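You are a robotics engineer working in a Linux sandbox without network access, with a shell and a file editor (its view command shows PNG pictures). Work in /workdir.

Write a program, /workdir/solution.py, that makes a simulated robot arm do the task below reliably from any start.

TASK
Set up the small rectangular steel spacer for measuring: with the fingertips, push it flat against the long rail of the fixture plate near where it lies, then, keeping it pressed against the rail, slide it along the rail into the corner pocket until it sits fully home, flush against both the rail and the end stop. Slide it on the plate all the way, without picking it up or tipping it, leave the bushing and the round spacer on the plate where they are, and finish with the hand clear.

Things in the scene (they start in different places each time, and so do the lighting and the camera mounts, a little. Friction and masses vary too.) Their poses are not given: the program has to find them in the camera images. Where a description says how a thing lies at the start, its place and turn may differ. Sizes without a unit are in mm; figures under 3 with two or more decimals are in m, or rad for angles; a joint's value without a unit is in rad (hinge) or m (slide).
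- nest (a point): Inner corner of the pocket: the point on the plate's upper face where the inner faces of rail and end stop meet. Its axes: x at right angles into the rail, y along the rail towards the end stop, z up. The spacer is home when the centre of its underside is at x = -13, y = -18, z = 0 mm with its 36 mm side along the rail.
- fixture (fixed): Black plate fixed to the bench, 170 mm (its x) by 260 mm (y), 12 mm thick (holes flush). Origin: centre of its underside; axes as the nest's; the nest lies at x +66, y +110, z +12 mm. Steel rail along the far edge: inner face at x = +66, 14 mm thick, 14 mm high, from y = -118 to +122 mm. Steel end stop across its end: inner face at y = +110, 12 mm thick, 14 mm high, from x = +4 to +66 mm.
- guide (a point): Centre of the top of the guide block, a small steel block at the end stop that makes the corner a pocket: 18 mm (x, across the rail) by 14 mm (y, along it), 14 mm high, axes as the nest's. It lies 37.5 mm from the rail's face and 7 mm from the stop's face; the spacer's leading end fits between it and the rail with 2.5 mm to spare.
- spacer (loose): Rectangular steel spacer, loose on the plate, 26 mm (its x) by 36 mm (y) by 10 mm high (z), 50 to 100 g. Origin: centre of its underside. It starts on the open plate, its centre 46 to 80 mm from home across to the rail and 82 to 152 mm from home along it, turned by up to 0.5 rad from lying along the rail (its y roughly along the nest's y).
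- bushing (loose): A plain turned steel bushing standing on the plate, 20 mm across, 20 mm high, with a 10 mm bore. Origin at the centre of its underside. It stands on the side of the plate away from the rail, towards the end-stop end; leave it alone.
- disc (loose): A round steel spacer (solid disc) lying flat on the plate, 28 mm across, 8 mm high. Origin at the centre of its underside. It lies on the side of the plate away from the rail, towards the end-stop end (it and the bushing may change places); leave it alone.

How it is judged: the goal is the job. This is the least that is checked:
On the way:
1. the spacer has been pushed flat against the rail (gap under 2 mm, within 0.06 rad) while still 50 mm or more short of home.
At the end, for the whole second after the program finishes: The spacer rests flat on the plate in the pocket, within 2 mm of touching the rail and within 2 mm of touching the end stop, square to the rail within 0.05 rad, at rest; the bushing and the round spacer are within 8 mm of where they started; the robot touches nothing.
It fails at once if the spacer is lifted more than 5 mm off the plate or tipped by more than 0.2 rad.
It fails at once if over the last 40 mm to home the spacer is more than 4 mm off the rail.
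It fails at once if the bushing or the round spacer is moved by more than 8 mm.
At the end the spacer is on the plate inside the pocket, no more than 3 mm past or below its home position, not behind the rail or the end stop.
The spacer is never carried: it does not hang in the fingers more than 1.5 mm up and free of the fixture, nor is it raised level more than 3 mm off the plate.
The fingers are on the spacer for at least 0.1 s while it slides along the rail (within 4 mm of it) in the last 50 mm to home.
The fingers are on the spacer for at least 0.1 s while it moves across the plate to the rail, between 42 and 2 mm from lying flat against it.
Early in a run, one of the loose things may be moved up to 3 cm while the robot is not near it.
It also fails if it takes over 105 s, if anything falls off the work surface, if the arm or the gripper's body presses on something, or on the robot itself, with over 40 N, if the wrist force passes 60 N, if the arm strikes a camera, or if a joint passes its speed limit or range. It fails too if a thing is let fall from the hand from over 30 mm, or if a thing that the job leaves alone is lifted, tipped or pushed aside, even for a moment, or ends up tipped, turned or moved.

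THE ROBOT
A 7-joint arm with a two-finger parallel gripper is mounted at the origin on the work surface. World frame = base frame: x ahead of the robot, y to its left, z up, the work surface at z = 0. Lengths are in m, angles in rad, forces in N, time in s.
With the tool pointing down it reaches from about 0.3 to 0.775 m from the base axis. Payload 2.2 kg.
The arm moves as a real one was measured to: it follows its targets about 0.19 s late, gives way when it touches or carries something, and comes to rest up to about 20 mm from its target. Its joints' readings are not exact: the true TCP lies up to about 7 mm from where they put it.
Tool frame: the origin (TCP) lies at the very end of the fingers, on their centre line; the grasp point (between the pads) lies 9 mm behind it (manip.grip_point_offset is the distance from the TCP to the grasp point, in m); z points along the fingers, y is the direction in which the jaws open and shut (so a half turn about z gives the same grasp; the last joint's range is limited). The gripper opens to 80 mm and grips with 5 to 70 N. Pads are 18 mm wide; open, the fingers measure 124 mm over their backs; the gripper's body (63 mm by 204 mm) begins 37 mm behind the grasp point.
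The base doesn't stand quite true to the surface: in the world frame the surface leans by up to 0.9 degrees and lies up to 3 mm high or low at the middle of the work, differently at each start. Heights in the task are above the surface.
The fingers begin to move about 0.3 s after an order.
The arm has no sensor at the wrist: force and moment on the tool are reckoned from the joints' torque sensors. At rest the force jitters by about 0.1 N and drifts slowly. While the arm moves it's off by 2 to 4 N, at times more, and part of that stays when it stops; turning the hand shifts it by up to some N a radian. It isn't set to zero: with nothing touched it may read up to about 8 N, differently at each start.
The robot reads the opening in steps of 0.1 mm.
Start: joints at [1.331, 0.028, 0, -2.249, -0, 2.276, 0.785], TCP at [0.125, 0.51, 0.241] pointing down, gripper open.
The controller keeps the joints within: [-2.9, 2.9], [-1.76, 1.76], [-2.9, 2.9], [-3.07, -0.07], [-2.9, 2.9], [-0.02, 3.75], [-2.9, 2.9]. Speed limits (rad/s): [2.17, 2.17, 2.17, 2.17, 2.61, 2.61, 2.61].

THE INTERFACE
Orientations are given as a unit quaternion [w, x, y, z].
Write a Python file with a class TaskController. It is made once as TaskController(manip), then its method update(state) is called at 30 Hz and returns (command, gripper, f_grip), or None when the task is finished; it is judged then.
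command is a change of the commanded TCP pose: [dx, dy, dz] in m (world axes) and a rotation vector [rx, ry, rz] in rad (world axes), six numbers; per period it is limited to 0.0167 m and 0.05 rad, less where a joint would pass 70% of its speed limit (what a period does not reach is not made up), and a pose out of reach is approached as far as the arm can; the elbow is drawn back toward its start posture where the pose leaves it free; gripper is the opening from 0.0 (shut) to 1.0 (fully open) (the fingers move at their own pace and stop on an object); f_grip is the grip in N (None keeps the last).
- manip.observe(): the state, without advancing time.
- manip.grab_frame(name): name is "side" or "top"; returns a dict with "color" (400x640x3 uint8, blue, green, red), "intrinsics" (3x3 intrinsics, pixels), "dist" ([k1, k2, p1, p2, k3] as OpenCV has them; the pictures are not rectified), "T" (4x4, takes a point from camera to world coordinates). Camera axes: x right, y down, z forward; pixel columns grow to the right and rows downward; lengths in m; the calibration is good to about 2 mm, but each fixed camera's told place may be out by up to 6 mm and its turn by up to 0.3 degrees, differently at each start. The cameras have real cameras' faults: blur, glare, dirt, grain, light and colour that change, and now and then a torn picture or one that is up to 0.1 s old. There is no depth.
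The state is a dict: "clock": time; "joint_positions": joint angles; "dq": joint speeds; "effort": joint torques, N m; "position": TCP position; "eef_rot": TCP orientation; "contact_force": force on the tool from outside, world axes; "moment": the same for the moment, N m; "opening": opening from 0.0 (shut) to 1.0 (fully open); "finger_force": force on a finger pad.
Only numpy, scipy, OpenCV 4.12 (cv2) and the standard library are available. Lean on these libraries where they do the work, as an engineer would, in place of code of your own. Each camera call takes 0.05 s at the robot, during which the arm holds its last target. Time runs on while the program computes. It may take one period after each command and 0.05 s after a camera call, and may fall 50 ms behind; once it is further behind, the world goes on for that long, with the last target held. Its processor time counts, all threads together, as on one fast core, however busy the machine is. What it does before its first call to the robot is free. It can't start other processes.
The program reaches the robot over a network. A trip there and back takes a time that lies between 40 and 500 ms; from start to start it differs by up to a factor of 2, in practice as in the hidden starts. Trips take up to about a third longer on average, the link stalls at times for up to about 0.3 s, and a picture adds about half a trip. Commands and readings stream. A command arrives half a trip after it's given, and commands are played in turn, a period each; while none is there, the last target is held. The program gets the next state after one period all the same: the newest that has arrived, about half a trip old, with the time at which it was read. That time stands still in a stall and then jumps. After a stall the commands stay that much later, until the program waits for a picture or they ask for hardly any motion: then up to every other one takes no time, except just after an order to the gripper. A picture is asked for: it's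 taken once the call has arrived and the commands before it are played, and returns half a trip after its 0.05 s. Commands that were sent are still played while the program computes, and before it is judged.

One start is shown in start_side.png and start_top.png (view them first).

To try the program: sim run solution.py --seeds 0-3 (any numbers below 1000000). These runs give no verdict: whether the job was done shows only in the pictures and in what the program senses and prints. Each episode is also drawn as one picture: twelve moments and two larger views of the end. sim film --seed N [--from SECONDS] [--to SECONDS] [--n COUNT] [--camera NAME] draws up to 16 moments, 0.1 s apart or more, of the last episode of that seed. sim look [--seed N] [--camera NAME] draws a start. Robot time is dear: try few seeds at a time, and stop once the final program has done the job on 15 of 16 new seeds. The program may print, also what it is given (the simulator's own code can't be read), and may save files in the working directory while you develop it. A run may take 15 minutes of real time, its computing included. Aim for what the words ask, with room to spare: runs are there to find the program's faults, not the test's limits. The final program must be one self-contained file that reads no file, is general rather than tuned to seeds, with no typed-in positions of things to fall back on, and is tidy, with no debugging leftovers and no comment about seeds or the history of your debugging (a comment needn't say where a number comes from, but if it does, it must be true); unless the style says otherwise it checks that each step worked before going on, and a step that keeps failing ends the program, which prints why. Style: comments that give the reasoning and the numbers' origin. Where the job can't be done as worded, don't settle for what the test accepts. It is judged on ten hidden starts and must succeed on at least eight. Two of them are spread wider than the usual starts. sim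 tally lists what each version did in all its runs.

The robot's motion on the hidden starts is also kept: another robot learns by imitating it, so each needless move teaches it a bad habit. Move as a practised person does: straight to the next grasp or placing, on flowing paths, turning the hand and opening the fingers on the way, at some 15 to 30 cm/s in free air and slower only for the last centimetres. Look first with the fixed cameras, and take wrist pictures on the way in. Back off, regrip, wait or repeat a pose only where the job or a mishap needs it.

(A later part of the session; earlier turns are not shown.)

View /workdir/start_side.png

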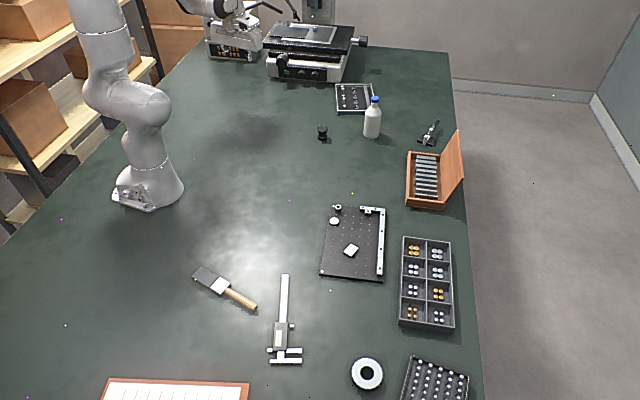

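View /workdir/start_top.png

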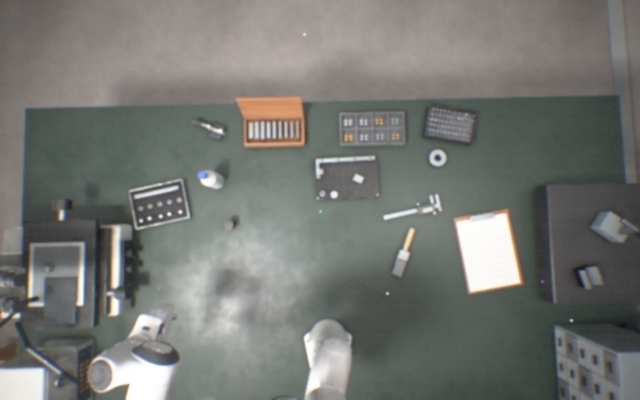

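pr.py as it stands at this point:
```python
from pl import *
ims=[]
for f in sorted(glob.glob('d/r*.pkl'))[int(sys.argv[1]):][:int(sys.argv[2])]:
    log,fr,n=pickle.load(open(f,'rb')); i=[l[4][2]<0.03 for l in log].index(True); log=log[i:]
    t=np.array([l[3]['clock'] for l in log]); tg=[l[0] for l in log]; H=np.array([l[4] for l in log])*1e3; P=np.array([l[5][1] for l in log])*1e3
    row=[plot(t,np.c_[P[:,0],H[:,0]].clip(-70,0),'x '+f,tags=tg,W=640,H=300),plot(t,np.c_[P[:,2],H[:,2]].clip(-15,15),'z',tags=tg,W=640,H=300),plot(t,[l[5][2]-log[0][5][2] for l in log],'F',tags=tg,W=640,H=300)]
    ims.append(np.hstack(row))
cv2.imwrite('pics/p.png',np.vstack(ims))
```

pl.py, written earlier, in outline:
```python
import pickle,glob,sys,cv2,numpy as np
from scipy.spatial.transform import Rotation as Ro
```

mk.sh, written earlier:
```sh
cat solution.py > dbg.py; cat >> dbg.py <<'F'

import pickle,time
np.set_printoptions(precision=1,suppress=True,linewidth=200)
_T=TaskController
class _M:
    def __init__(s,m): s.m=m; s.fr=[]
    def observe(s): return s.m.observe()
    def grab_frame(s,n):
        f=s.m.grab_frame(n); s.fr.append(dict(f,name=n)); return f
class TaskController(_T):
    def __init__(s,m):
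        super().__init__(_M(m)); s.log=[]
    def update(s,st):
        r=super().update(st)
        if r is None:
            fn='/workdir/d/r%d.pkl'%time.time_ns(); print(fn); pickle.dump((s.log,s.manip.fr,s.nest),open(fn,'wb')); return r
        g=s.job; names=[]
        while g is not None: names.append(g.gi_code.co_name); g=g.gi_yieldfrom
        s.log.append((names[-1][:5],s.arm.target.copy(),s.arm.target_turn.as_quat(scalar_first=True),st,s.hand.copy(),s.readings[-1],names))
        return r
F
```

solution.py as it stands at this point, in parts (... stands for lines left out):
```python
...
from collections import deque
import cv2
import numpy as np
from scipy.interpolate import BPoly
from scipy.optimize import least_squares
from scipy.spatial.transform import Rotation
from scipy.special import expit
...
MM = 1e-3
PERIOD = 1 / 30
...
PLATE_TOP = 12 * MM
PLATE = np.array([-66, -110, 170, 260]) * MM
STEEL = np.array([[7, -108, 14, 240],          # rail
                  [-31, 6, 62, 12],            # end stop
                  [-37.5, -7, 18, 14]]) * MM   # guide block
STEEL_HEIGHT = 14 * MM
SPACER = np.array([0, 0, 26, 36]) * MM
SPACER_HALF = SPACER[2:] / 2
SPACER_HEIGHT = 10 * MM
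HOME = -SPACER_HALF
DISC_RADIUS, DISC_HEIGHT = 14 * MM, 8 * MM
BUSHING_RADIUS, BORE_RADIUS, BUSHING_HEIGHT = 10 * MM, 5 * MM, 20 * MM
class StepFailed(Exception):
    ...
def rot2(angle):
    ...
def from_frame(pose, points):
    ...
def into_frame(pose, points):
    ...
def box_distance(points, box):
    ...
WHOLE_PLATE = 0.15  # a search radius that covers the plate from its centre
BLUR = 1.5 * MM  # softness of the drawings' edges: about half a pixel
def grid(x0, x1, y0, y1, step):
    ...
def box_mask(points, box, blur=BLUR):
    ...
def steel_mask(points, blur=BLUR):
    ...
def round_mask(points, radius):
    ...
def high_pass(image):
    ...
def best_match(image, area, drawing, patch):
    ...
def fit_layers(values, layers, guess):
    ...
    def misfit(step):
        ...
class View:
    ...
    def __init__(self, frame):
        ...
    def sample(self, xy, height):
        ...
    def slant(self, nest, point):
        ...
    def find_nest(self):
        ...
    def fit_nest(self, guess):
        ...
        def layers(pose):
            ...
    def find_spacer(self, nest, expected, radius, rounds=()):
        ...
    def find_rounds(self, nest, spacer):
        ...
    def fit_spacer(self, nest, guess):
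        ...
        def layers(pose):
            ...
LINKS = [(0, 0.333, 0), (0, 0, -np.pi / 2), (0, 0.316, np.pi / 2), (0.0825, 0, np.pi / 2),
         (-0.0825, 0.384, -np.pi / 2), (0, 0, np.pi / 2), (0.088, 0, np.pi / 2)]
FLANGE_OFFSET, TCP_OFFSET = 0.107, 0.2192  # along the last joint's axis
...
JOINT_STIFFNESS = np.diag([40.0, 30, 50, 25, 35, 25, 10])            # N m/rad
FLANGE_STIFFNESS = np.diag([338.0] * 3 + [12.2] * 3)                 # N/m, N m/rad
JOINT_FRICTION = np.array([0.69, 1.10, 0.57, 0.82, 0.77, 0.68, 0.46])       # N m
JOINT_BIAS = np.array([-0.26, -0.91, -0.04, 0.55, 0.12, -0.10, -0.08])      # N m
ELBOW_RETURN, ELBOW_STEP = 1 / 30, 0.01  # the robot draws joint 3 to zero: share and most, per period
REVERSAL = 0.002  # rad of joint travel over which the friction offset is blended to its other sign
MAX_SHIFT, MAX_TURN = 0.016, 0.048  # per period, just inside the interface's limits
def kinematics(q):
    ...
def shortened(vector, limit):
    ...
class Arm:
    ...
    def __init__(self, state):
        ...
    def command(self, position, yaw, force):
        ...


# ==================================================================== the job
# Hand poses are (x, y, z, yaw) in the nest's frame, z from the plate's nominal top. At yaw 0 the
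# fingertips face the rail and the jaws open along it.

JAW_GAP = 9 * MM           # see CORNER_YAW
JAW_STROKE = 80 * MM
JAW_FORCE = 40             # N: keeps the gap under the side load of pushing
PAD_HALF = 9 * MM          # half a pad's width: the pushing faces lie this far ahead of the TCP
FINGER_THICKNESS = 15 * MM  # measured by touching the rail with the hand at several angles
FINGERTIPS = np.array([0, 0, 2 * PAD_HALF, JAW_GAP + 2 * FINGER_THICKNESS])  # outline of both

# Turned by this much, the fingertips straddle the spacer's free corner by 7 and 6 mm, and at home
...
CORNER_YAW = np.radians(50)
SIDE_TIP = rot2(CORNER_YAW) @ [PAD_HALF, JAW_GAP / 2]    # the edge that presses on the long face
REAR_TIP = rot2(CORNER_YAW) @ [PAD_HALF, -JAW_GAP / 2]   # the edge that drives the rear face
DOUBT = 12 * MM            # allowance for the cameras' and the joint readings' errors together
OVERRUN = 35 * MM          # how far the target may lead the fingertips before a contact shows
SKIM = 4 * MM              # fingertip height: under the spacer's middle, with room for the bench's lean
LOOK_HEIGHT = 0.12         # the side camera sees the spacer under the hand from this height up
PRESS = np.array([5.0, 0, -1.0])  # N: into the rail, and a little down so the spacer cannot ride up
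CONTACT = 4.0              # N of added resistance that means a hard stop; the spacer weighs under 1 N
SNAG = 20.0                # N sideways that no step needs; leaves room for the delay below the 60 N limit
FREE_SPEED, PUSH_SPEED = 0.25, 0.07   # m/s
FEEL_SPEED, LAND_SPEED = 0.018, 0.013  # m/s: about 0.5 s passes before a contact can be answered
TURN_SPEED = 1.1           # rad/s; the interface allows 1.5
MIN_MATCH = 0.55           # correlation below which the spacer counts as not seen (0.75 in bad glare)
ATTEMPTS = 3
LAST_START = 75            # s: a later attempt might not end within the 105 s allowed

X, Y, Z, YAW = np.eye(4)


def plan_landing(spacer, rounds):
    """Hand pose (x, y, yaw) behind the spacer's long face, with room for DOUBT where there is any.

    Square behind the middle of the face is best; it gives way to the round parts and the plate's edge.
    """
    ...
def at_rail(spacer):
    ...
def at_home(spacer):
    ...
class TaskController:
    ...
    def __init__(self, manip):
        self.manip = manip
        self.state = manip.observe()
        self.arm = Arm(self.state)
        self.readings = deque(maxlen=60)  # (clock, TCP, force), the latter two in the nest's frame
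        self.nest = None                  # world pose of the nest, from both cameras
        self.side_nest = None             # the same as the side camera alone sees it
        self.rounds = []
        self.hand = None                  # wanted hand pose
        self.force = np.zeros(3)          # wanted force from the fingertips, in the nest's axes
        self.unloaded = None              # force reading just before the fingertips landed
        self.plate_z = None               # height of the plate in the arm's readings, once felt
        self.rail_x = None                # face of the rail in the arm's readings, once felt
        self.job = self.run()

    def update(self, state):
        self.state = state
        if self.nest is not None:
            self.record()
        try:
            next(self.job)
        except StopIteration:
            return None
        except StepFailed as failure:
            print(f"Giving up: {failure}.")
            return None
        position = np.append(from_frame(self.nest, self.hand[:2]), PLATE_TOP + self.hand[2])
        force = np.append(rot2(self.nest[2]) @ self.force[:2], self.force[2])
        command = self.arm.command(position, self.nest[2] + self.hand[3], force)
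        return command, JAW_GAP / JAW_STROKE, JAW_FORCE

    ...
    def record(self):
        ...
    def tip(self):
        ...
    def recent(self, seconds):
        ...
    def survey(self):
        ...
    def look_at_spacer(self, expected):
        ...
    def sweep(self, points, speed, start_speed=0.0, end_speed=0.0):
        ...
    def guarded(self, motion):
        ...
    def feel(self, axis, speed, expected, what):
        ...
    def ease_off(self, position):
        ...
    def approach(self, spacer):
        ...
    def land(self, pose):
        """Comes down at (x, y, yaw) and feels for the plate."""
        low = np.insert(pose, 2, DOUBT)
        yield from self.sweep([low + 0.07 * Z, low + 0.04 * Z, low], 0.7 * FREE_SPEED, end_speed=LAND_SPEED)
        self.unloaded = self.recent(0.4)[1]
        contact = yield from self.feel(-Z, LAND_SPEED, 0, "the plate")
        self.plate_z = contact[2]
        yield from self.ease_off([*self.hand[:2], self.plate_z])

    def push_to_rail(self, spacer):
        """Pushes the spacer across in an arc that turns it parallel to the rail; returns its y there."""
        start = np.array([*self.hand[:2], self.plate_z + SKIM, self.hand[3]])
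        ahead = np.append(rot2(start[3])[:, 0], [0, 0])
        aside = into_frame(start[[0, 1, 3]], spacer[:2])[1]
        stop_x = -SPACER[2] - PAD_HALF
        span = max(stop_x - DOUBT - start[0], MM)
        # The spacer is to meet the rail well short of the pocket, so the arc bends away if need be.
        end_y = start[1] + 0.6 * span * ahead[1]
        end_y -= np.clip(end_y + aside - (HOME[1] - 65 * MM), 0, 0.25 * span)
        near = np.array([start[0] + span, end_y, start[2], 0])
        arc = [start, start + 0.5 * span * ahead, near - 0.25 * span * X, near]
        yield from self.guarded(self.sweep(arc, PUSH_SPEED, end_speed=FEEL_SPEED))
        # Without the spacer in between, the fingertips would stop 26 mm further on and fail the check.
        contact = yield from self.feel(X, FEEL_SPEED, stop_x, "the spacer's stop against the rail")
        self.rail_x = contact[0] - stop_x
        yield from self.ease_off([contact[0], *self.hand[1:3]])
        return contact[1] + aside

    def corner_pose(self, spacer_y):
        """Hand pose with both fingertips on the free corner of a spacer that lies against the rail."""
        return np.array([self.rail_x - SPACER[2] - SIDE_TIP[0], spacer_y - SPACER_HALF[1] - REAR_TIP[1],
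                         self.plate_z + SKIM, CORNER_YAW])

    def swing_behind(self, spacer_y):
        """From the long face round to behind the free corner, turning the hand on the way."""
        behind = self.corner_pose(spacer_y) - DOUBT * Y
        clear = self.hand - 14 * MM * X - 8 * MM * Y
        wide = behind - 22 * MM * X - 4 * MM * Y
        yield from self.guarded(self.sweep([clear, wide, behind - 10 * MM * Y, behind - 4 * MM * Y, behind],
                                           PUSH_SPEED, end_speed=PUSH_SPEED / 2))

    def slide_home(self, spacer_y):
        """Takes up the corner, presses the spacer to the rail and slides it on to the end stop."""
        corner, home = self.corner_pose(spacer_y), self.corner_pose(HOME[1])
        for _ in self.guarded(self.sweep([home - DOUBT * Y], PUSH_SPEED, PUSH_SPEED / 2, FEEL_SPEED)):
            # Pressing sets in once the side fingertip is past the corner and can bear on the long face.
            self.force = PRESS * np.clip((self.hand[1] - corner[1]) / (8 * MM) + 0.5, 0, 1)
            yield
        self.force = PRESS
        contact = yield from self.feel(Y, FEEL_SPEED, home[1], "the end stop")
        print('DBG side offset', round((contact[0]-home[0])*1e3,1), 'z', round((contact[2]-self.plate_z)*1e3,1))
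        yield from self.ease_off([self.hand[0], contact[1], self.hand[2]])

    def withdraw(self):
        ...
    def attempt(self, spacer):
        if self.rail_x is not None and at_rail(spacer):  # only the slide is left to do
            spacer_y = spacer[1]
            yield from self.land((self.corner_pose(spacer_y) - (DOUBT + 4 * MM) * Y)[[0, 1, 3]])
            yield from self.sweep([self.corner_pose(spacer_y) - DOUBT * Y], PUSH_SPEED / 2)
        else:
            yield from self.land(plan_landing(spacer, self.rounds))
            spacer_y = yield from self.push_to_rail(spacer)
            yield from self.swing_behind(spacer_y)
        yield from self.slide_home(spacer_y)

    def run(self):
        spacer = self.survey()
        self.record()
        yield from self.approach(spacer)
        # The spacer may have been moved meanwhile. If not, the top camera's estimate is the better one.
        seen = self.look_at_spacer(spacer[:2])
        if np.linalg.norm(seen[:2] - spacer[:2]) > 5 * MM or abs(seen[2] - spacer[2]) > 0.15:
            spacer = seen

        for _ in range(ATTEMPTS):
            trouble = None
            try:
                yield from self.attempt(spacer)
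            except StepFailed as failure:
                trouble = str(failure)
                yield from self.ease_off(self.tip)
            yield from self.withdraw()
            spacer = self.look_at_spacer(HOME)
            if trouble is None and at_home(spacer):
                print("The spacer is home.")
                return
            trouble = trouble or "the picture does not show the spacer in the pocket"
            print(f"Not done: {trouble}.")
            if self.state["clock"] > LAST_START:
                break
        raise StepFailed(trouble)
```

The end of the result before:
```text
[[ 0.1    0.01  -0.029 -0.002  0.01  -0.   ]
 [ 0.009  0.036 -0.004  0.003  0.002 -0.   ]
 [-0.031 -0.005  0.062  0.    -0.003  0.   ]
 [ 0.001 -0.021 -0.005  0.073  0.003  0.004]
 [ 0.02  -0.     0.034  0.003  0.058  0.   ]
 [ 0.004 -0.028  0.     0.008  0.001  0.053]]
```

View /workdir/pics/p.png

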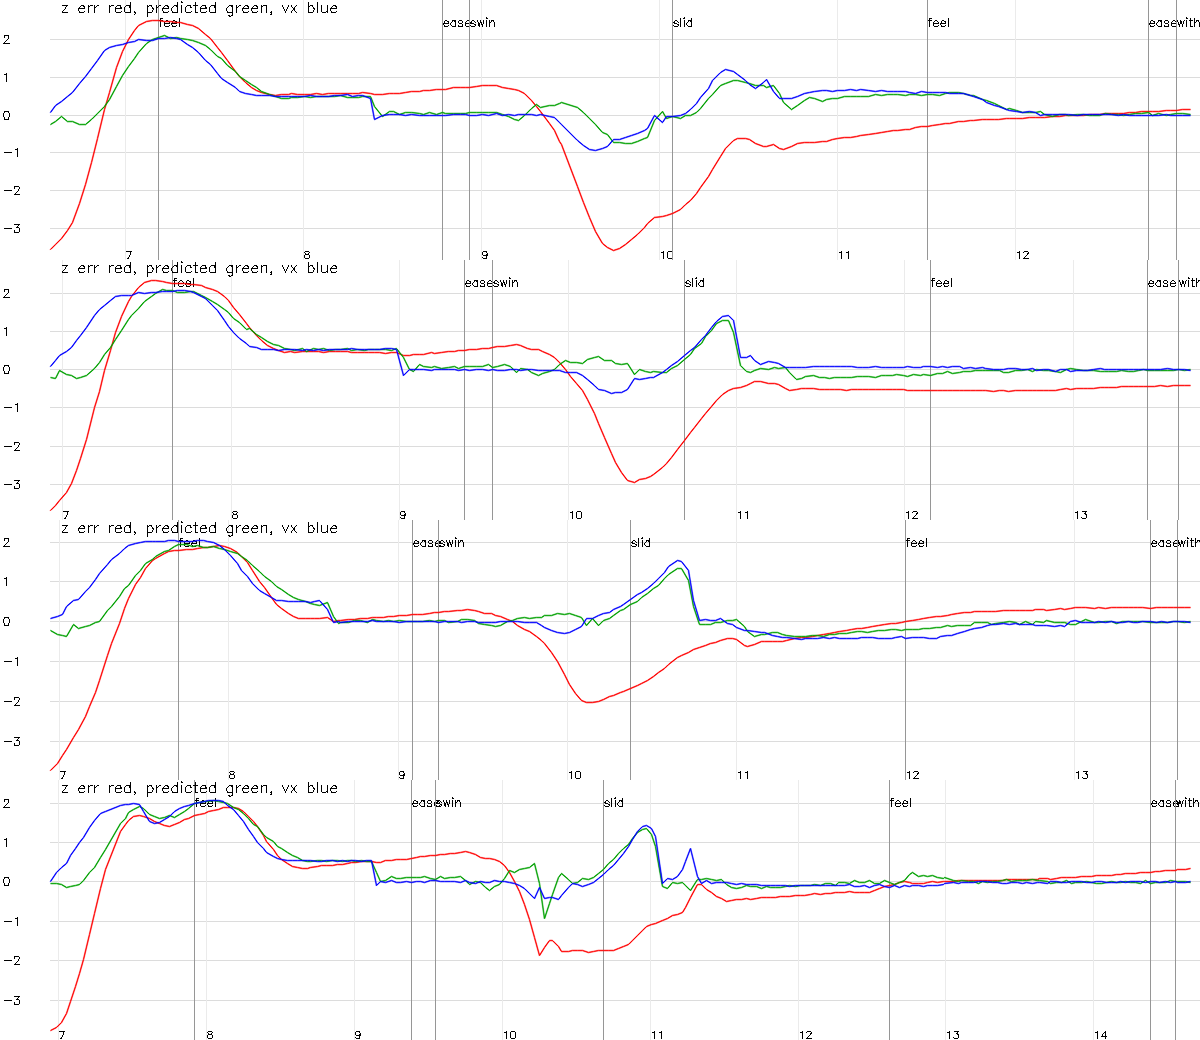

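```bash
cd /workdir; python3 - <<'E'
s=open('solution.py').read()
a=s.index("    def swing_behind"); b=s.index("        self.force = PRESS\n")
s=s[:a]+'''    def swing_to_corner(self, spacer_y):
        """From the long face round to the free corner, turning the hand on the way.

        It comes in along the corner's diagonal. If spacer_y is too far out for the corner to enter
        between the fingertips, it meets the face of one, which also bears towards rail and stop.
        """
        corner = self.corner_pose(spacer_y)
        lift = 3 * MM * Z  # the arm dips by 2 to 3 mm in this turn
        clear = self.hand - 14 * MM * X - 8 * MM * Y + lift
        wide = corner - 24 * MM * X - 14 * MM * Y + lift
        path = [clear, wide, corner - 20 * MM * DIAGONAL + lift, corner - 10 * MM * DIAGONAL, corner]
        yield from self.guarded(self.sweep(path, PUSH_SPEED, end_speed=PUSH_SPEED / 2))

    def slide_home(self):
        """From the corner pose, presses the spacer to the rail and slides it on to the end stop."""
        start_y, home = self.hand[1], self.corner_pose(HOME[1])
        for _ in self.guarded(self.sweep([home - DOUBT * Y], PUSH_SPEED, PUSH_SPEED / 2, FEEL_SPEED)):
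            # Building up the force over some way lets the fingertips reach the spacer first.
            self.force = PRESS * np.clip((self.hand[1] - start_y) / (15 * MM), 0, 1)
            yield
'''+s[b:]
s=s.replace('''X, Y, Z, YAW = np.eye(4)
''','''X, Y, Z = np.eye(4)[:3]
DIAGONAL = np.cos(CORNER_YAW) * X + np.sin(CORNER_YAW) * Y
''')
a=s.index("            spacer_y = spacer[1]\n"); b=s.index("    def run(self)")
s=s[:a]+'''            corner = self.corner_pose(spacer[1])
            yield from self.land((corner - 1.5 * DOUBT * DIAGONAL)[[0, 1, 3]])
            corner = self.corner_pose(spacer[1])
            yield from self.sweep([self.hand + SKIM * Z, corner], PUSH_SPEED / 2, end_speed=PUSH_SPEED / 2)
        else:
            yield from self.land(plan_landing(spacer, self.rounds))
            spacer_y = yield from self.push_to_rail(spacer)
            yield from self.swing_to_corner(spacer_y)
        yield from self.slide_home()

'''+s[b:]
s=s.replace('''            corner = self.corner_pose(spacer[1])
            yield from self.land((corner - 1.5 * DOUBT * DIAGONAL)[[0, 1, 3]])
            corner = self.corner_pose(spacer[1])
            yield from self.sweep([self.hand + SKIM * Z, corner], PUSH_SPEED / 2, end_speed=PUSH_SPEED / 2)
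''','''            yield from self.land((self.corner_pose(spacer[1]) - 1.5 * DOUBT * DIAGONAL)[[0, 1, 3]])
            yield from self.sweep([self.hand + SKIM * Z, self.corner_pose(spacer[1])],
                                  PUSH_SPEED / 2, end_speed=PUSH_SPEED / 2)
''')
s=s.replace('''        arc = [start, start + 0.5 * span * ahead, near - 0.25 * span * X, near]
''','''        sink = 2 * MM * Z  # the arm rides this much high while it moves outwards at PUSH_SPEED
        arc = [start, start + 0.5 * span * ahead - sink, near - 0.25 * span * X - sink, near]
''')
open('solution.py','w').write(s)
E
sh mk.sh; sim run dbg.py --seeds 0,3,5,6,7,9,10,12 | grep -v -e drawn -e printed -e pkl; python3 pr.py -4 4
```

View /workdir/pics/p.png

```text
seed 0: ran (15.91 s, 0.15 s of it while the program computed)
  peaks (forces smoothed over 0.04 s; joint_speed as a share of its limit): {'wrist_N': 16.15, 'joint_speed': 0.38}
    DBG survey 0.97 [  6.7   0.2 -12.4] [ 629.4   65.  -292.9] [ -64.9 -107.7  238.2] [array([-125.,    0.]), array([-119.3,  -56.6])]
    DBG look 3.6333 0.8 [ -66.1 -107.3  217.7]
    DBG felt the plate 6.0083 [ -97.3 -115.6    5.3] -5.3 [-3.4 -1.4  4.7]
    DBG felt the spacer's stop against the rail 8.7833 [ -33.1 -108.4   10.1] 1.9 [-4.5 -1.3  2.1]
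    DBG felt the end stop 13.05 [-25.2 -44.8  10.4] -4.8 [ 0.5 -4.1  2.2]
    DBG side offset 1.2 z 5.1
    DBG look 14.1417 0.8 [-14.9 -16.6 -22.7]
    The spacer is home.
seed 3: ran (17.62 s, 0.13 s of it while the program computed)
  peaks (forces smoothed over 0.04 s; joint_speed as a share of its limit): {'wrist_N': 12.86, 'joint_speed': 0.39}
    DBG survey 0.97 [-1.3  4.4 -4. ] [649.9 134.6  49.1] [ -90.3 -140.7 -314.2] [array([-121.,  -12.]), array([-127.8,  -50.6])]
    DBG look 3.6917 0.92 [ -89.2 -139.5 -346.5]
    DBG felt the plate 6.3833 [-122.4 -130.3    0.8] -0.8 [-3.1  0.3  8.5]
    DBG felt the spacer's stop against the rail 9.4167 [ -34.2 -144.5    5.5] 0.8 [-4.9 -0.8  1.7]
    DBG felt the end stop 14.6833 [-26.  -39.2   4.8] 0.8 [-0.3 -4.4 -0.7]
    DBG side offset 1.5 z 4.0
    DBG look 15.8167 0.86 [-14.9 -19.   44.4]
    The spacer is home.
seed 5: ran (18.0 s, 0.14 s of it while the program computed)
  peaks (forces smoothed over 0.04 s; joint_speed as a share of its limit): {'wrist_N': 15.04, 'joint_speed': 0.4}
    DBG survey 0.98 [ 3.1 -4.6 -0.6] [668.1 265.9 124.1] [ -64.6 -142.4  -23.9] [array([-127.,  -50.]), array([-118.2,   -9.9])]
    DBG look 3.8583 0.84 [ -63.1 -146.8  -53.6]
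    DBG felt the plate 6.675 [ -98.3 -141.7    4.2] -4.2 [-3.3 -0.7  5.8]
    DBG felt the spacer's stop against the rail 9.75 [ -30.  -142.1    8.6] 5.0 [-4.3  0.   2.9]
    DBG felt the end stop 14.775 [-22.6 -44.1   9.3] -4.1 [-1.4 -4.4  0.9]
    DBG side offset 0.7 z 5.1
    DBG look 15.8833 0.66 [-13.9 -17.9  47. ]
    The spacer is home.
seed 6: ran (16.08 s, 0.15 s of it while the program computed)
  peaks (forces smoothed over 0.04 s; joint_speed as a share of its limit): {'wrist_N': 14.9, 'joint_speed': 0.38}
    DBG survey 0.96 [-4.9 -7.5  5.9] [552.1 170.7 200.1] [ -59.5 -110.9  243.7] [array([-119.,    0.]), array([-124.9,  -54.9])]
    DBG look 3.4583 0.92 [ -59.3 -112.3  190.5]
    DBG felt the plate 5.9667 [ -91.6 -119.1    5.7] -5.7 [-2.5  1.   5.9]
    DBG felt the spacer's stop against the rail 8.625 [ -32.  -112.    10.4] 3.0 [-4.1  0.1  2.7]
    DBG felt the end stop 13.1333 [-24.3 -40.7  10.2] -0.7 [-0.4 -4.1  1.7]
    DBG side offset 1.0 z 4.5
    DBG look 14.2333 0.88 [-14.6 -18.7 -21.4]
    The spacer is home.
seed 7: ran (16.67 s, 0.12 s of it while the program computed)
  peaks (forces smoothed over 0.04 s; joint_speed as a share of its limit): {'wrist_N': 15.0, 'joint_speed': 0.39}
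    DBG survey 0.96 [ 3.1 -7.7 -3.7] [ 656.2  259.6 -162.3] [ -83.3 -109.5  350.2] [array([-129.,  -54.]), array([-119.6,   -6.6])]
    DBG look 3.2917 0.89 [ -84.2 -111.4  348.1]
    DBG felt the plate 5.7 [-114.8 -120.8    6.4] -6.4 [-4.6 -2.5  9.4]
    DBG felt the spacer's stop against the rail 9.0333 [ -29.  -107.3   10.8] 6.0 [-4.7 -0.2  1.4]
    DBG felt the end stop 13.4833 [-20.8 -44.4  11.7] -4.4 [-2.3 -4.3  3. ]
    DBG side offset 1.6 z 5.3
    DBG look 14.6 0.86 [-14.9 -17.7  48.1]
    The spacer is home.
seed 9: ran (16.67 s, 0.14 s of it while the program computed)
  peaks (forces smoothed over 0.04 s; joint_speed as a share of its limit): {'wrist_N': 12.35, 'joint_speed': 0.39}
    DBG survey 0.91 [12.   3.2 -4.6] [660.2 102.4 166.5] [ -69.  -105.7  409.3] [array([-133.,  -48.]), array([-135.7,  -10.3])]
    DBG look 4.0083 0.92 [ -68.1 -105.4  408. ]
    DBG felt the plate 6.6667 [-100.  -119.2    2.6] -2.6 [-2.8  1.3  4.5]
    DBG felt the spacer's stop against the rail 9.4333 [ -33.2 -105.5    6.8] 1.8 [-4.1  0.7  1.9]
    DBG felt the end stop 13.7333 [-25.3 -43.2   5.7] -3.2 [-0.2 -4.1 -1.1]
    DBG side offset 1.2 z 3.0
    DBG look 14.825 0.86 [-13.8 -18.7  75.7]
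    The spacer is home.
seed 10: ran (18.15 s, 0.14 s of it while the program computed)
  peaks (forces smoothed over 0.04 s; joint_speed as a share of its limit): {'wrist_N': 13.45, 'joint_speed': 0.39}
    DBG survey 0.97 [  1.8 -10.1  -8.3] [ 665.3   19.7 -214.2] [ -75.4 -160.5  331.4] [array([-123.,  -48.]), array([-127.4,    1.4])]
    DBG look 4.1833 0.93 [ -77.2 -161.2  333.8]
    DBG felt the plate 6.8583 [-107.2 -171.6    4.1] -4.1 [-3.4  0.   4.9]
    DBG felt the spacer's stop against the rail 9.9167 [ -30.  -159.2    8.3] 5.0 [-4.2  0.1  1.9]
    DBG felt the end stop 15.0917 [-22.3 -43.5   8.3] -3.5 [-1.2 -4.1 -0.3]
    DBG side offset 1.1 z 4.3
    DBG look 16.1917 0.83 [-14.5 -17.6 -14.5]
    The spacer is home.
seed 12: ran (16.96 s, 0.12 s of it while the program computed)
  peaks (forces smoothed over 0.04 s; joint_speed as a share of its limit): {'wrist_N': 17.27, 'joint_speed': 0.38}
    DBG survey 0.96 [ 9.2  1.2 -6.7] [ 560.5  254.  -195.5] [ -80.9 -152.5 -381.8] [array([-131.,  -54.]), array([-116.7,   -0.1])]
    DBG look 3.0833 0.97 [ -81.  -152.7 -392.9]
    DBG felt the plate 5.8667 [-111.9 -139.7    1.7] -1.7 [-3.8 -1.8  4.5]
    DBG felt the spacer's stop against the rail 9.0083 [ -28.2 -154.1    6.1] 6.8 [-4.1  0.   2. ]
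    DBG felt the end stop 13.95 [-20.3 -42.6   5.9] -2.6 [-1.7 -4.1  2.9]
    DBG side offset 1.2 z 4.3
    DBG look 15.0667 0.93 [-14.6 -17.1  88. ]
    The spacer is home.
8 run
```

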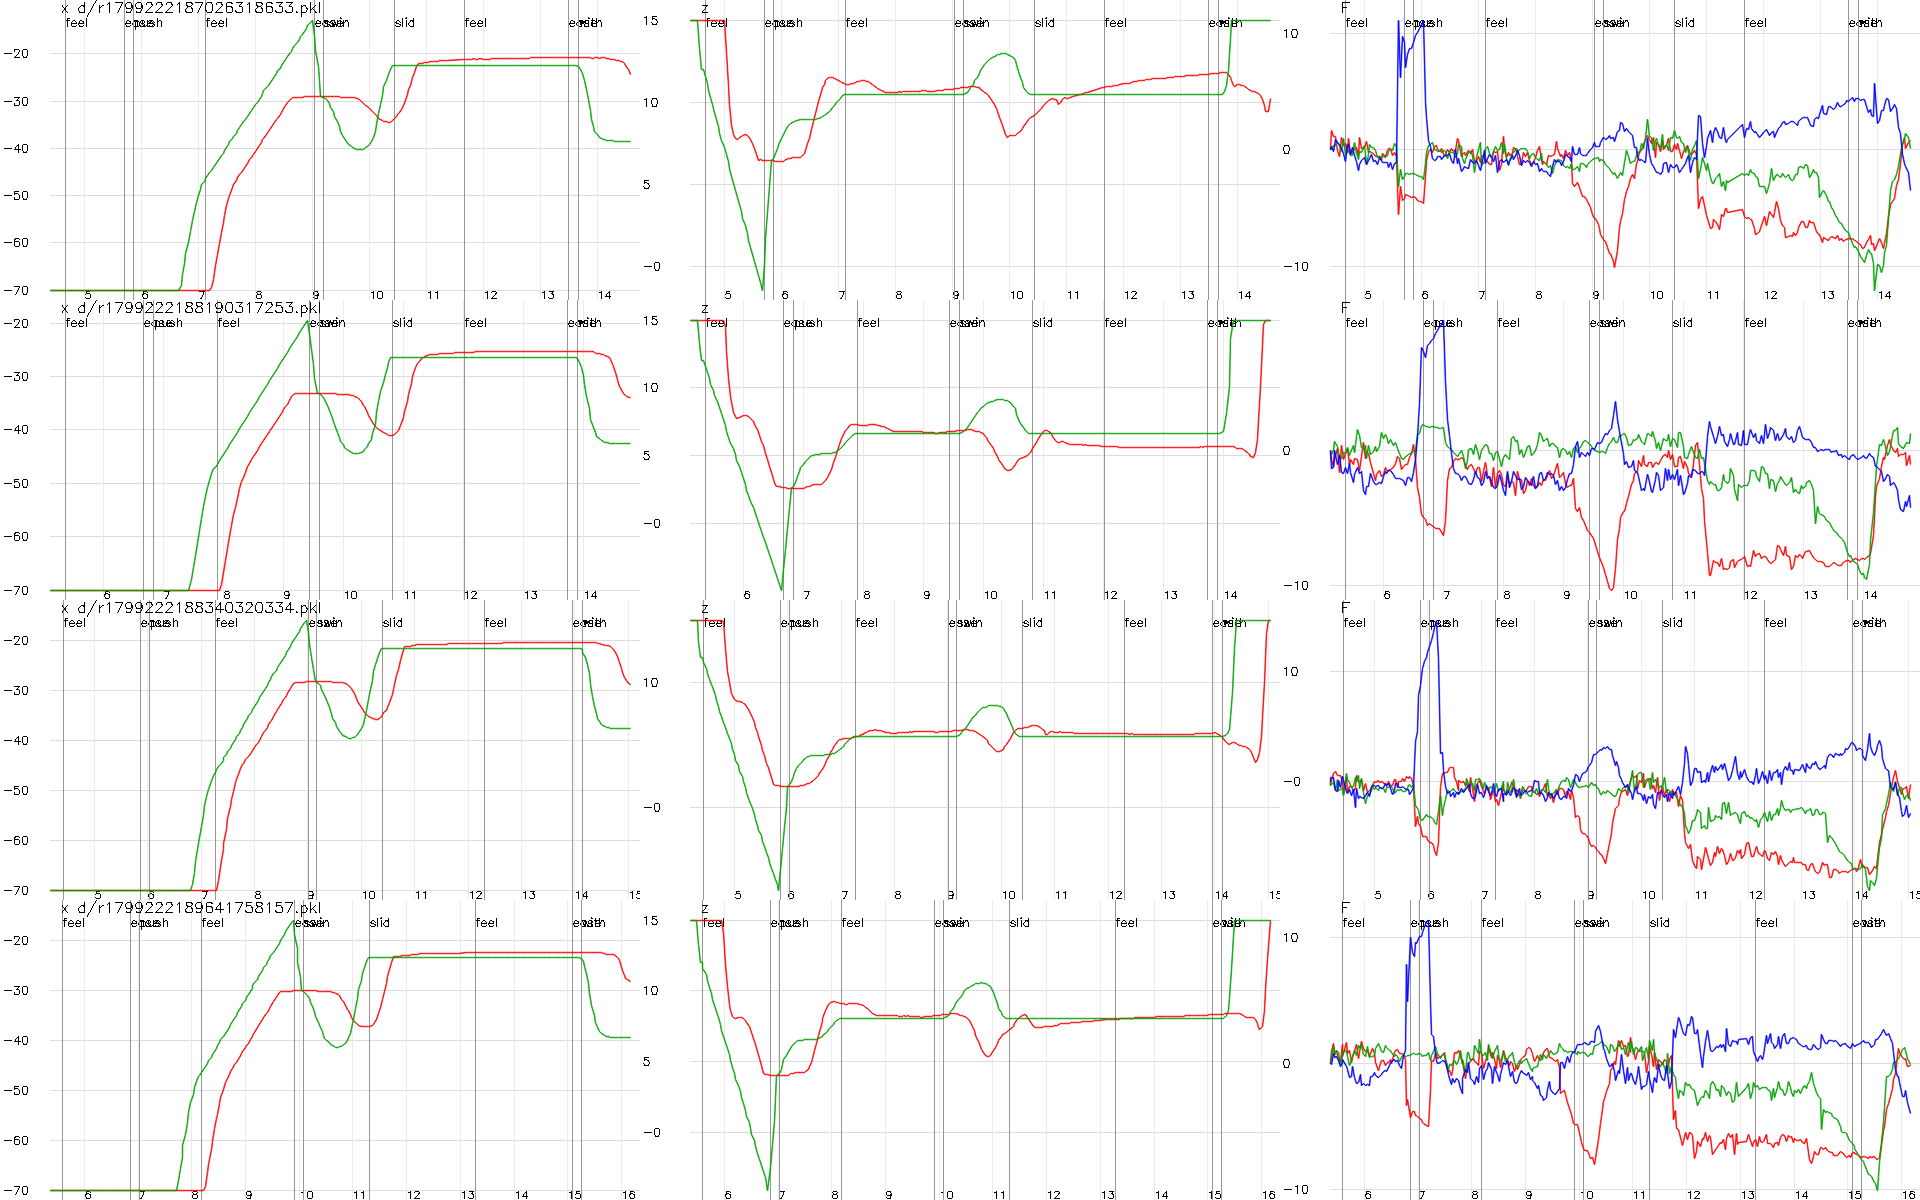

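```bash
cd /workdir; cat > rel.py <<'E'
from pl import *; import solution as S
ims=[]
for f in sorted(glob.glob('d/r*.pkl'))[int(sys.argv[1]):][:int(sys.argv[2])]:
    log,fr,n=pickle.load(open(f,'rb')); tg=[l[0] for l in log]; i=max(k for k,x in enumerate(tg) if x=='feel'); u=log[tg.index('swin')+25][5][2]; log=log[i-10:]
    t=np.array([l[3]['clock'] for l in log]); tg=[l[0] for l in log]; P=np.array([l[5][1] for l in log])*1e3
    v=S.View(fr[1]); sn=v.find_nest(); v=S.View(fr[-1]); sp=v.find_spacer(sn,S.HOME,.04)[1]; v.image=fr[-1]['color']; im=v.sample(S.from_frame(sn,S.grid(-.06,.0199,-.06,.0199,.08/240)),.01)[::-1][:240,:240]
    ims.append(np.hstack([plot(t,(P-P[10]).clip(-5,3),'xyz %s'%np.round(sp*1e3,1),tags=tg,W=600,H=240),plot(t,[l[5][2]-u for l in log],'F',tags=tg,W=500,H=240),plot(t,[[l[3]['opening']*80,l[3]['finger_force']] for l in log],'open,ff',tags=tg,W=400,H=240),im]))
cv2.imwrite('pics/p.png',np.vstack(ims))
E
python3 rel.py -8 6
```

View /workdir/pics/p.png

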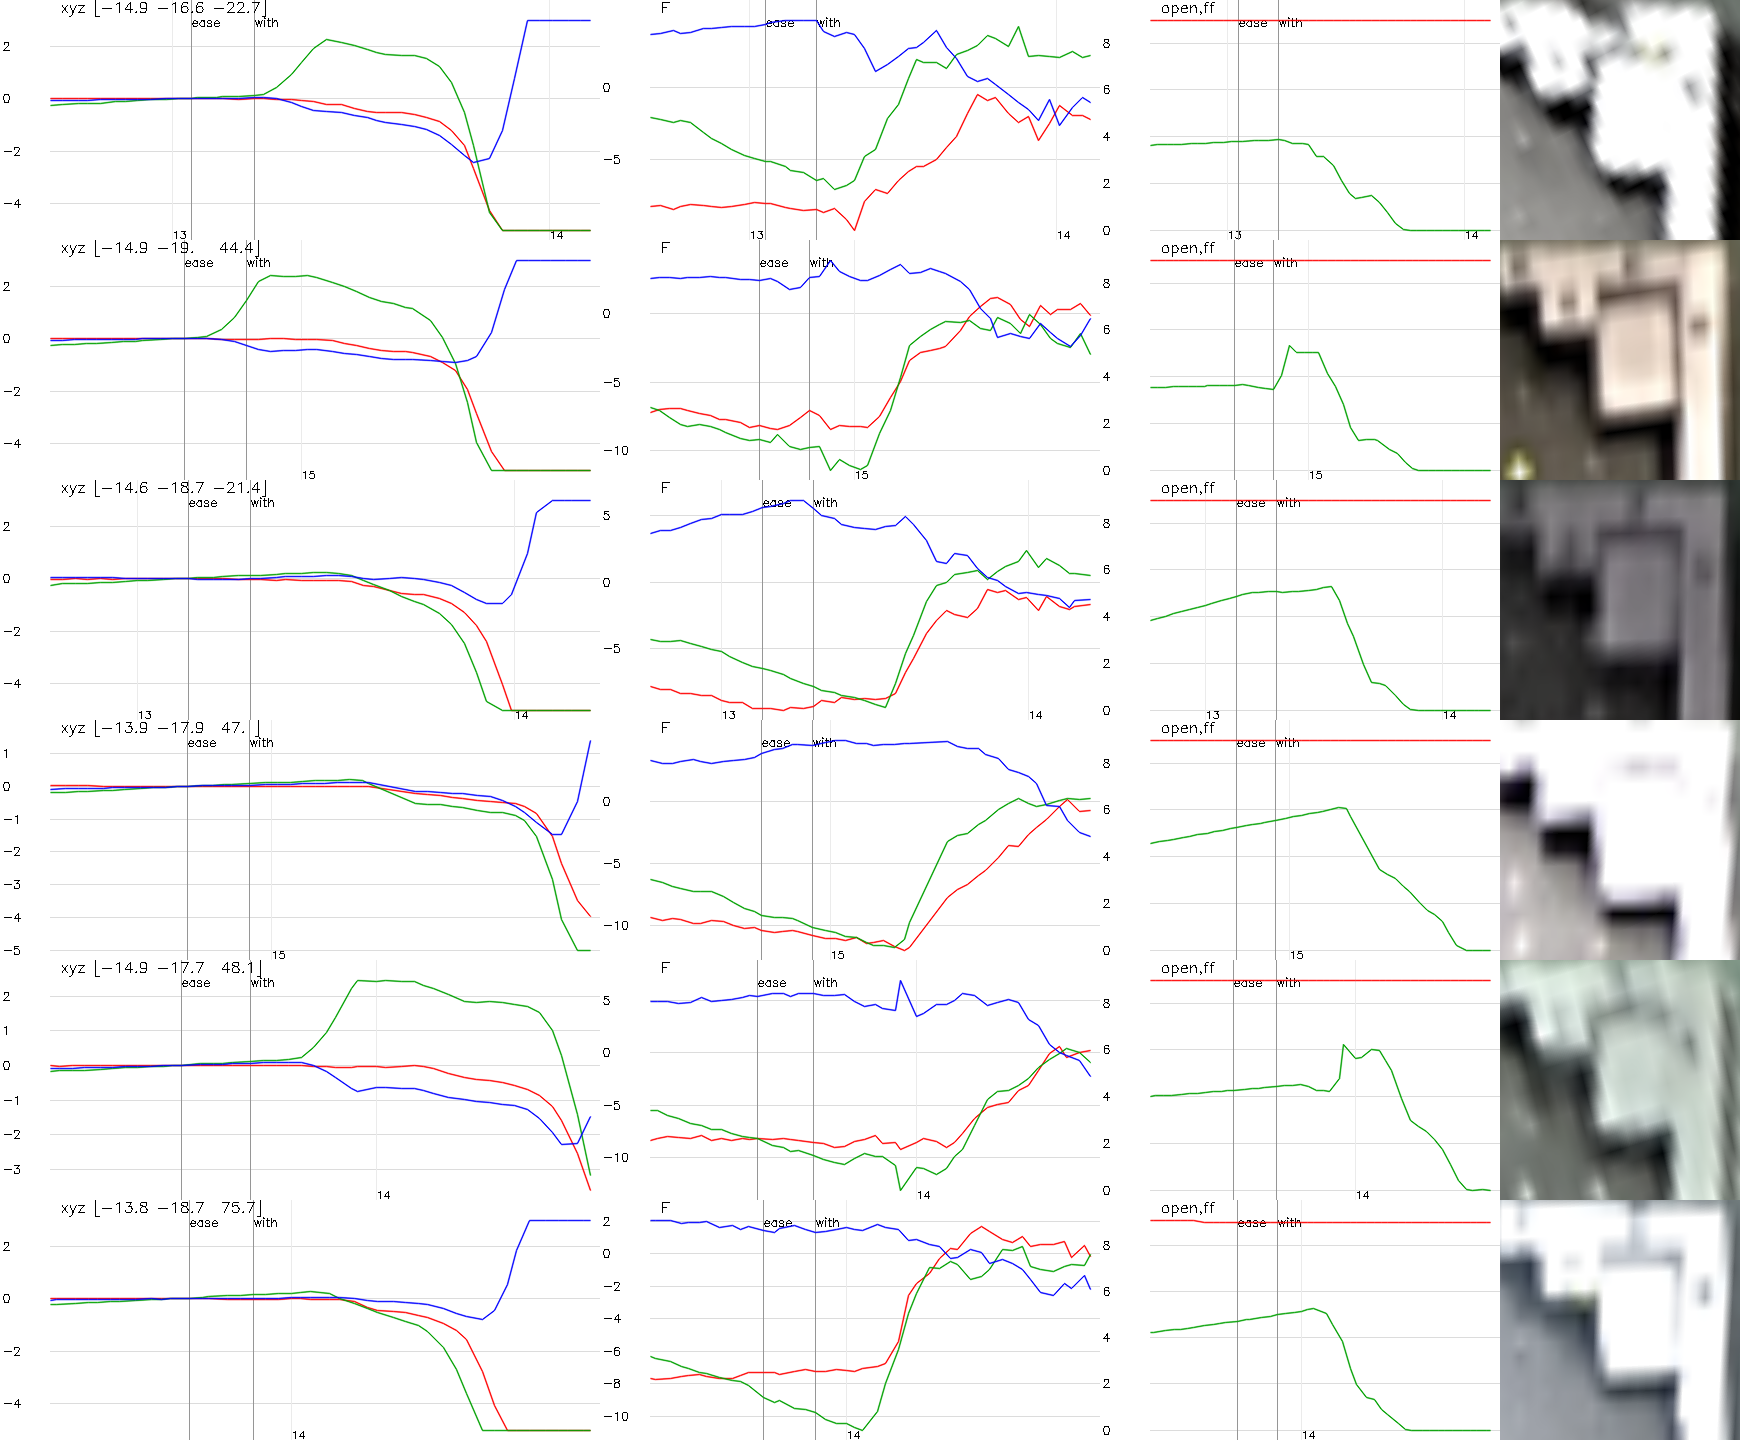

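```bash
cd /workdir; python3 - <<'E'
s=open('solution.py').read()
s=s.replace('''        yield from self.ease_off([self.hand[0], contact[1], self.hand[2]])
''','''        # Simply backing away would drag the spacer askew. Opening jaws move the side fingertip towards
        # the stop and the rear one towards the rail, so any drag is homewards. The target stays a
        # little ahead so that the push on the rear face is the last to go.
        self.jaw_gap = RELEASE_GAP
        yield from self.ease_off([self.hand[0], contact[1] + 5 * MM, self.hand[2]])
''')
s=s.replace("JAW_STROKE = 80","RELEASE_GAP = 17 * MM      # frees the corner and still fits between rail and guide block\nJAW_STROKE = 80")
s=s.replace("return command, JAW_GAP /","return command, self.jaw_gap /")
s=s.replace("        self.unloaded = None ","        self.jaw_gap = JAW_GAP\n        self.unloaded = None ")
s=s.replace("        low = np.insert(pose, 2, DOUBT)\n","        self.jaw_gap = JAW_GAP\n        low = np.insert(pose, 2, DOUBT)\n")
open('solution.py','w').write(s)
E
sh mk.sh; sim run dbg.py --seeds 3,5,7,9,12,2 | grep -e seed.*ran -e peaks -e side -e look -e home -e Not; python3 rel.py -6 6
```

View /workdir/pics/p.png

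```text
seed 3: ran (17.62 s, 0.13 s of it while the program computed)
  peaks (forces smoothed over 0.04 s; joint_speed as a share of its limit): {'wrist_N': 12.86, 'joint_speed': 0.39}
    DBG look 3.6917 0.92 [ -89.2 -139.5 -346.5]
    DBG side offset 1.5 z 4.0
    DBG look 15.8167 0.84 [-13.7 -17.9  -8. ]
    The spacer is home.
seed 5: ran (18.0 s, 0.14 s of it while the program computed)
  peaks (forces smoothed over 0.04 s; joint_speed as a share of its limit): {'wrist_N': 15.06, 'joint_speed': 0.4}
    DBG look 3.8583 0.84 [ -63.1 -146.8  -53.6]
    DBG side offset 0.7 z 5.1
    DBG look 15.8833 0.67 [-13.8 -17.6  38.4]
    The spacer is home.
seed 7: ran (16.67 s, 0.12 s of it while the program computed)
  peaks (forces smoothed over 0.04 s; joint_speed as a share of its limit): {'wrist_N': 15.04, 'joint_speed': 0.39}
    DBG look 3.2917 0.89 [ -84.2 -111.4  348.1]
    DBG side offset 1.6 z 5.3
    DBG look 14.6 0.87 [-14.9 -17.6  47.2]
    The spacer is home.
seed 9: ran (16.67 s, 0.14 s of it while the program computed)
  peaks (forces smoothed over 0.04 s; joint_speed as a share of its limit): {'wrist_N': 12.35, 'joint_speed': 0.39}
    DBG look 4.0083 0.92 [ -68.1 -105.4  408. ]
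    DBG side offset 1.2 z 3.0
    DBG look 14.825 0.86 [-13.4 -18.   61.1]
    The spacer is home.
seed 12: ran (16.96 s, 0.12 s of it while the program computed)
  peaks (forces smoothed over 0.04 s; joint_speed as a share of its limit): {'wrist_N': 17.27, 'joint_speed': 0.38}
    DBG look 3.0833 0.97 [ -81.  -152.7 -392.9]
    DBG side offset 1.2 z 4.3
    DBG look 15.0667 0.93 [-14.5 -17.   75.5]
    The spacer is home.
seed 2: ran (16.71 s, 0.12 s of it while the program computed)
  peaks (forces smoothed over 0.04 s; joint_speed as a share of its limit): {'wrist_N': 18.74, 'joint_speed': 0.38}
    DBG look 3.5083 0.94 [ -76.3 -122.9   35.8]
    DBG side offset 0.9 z 4.6
    DBG look 14.8417 0.81 [-13.5 -17.4   6.8]
    The spacer is home.
```

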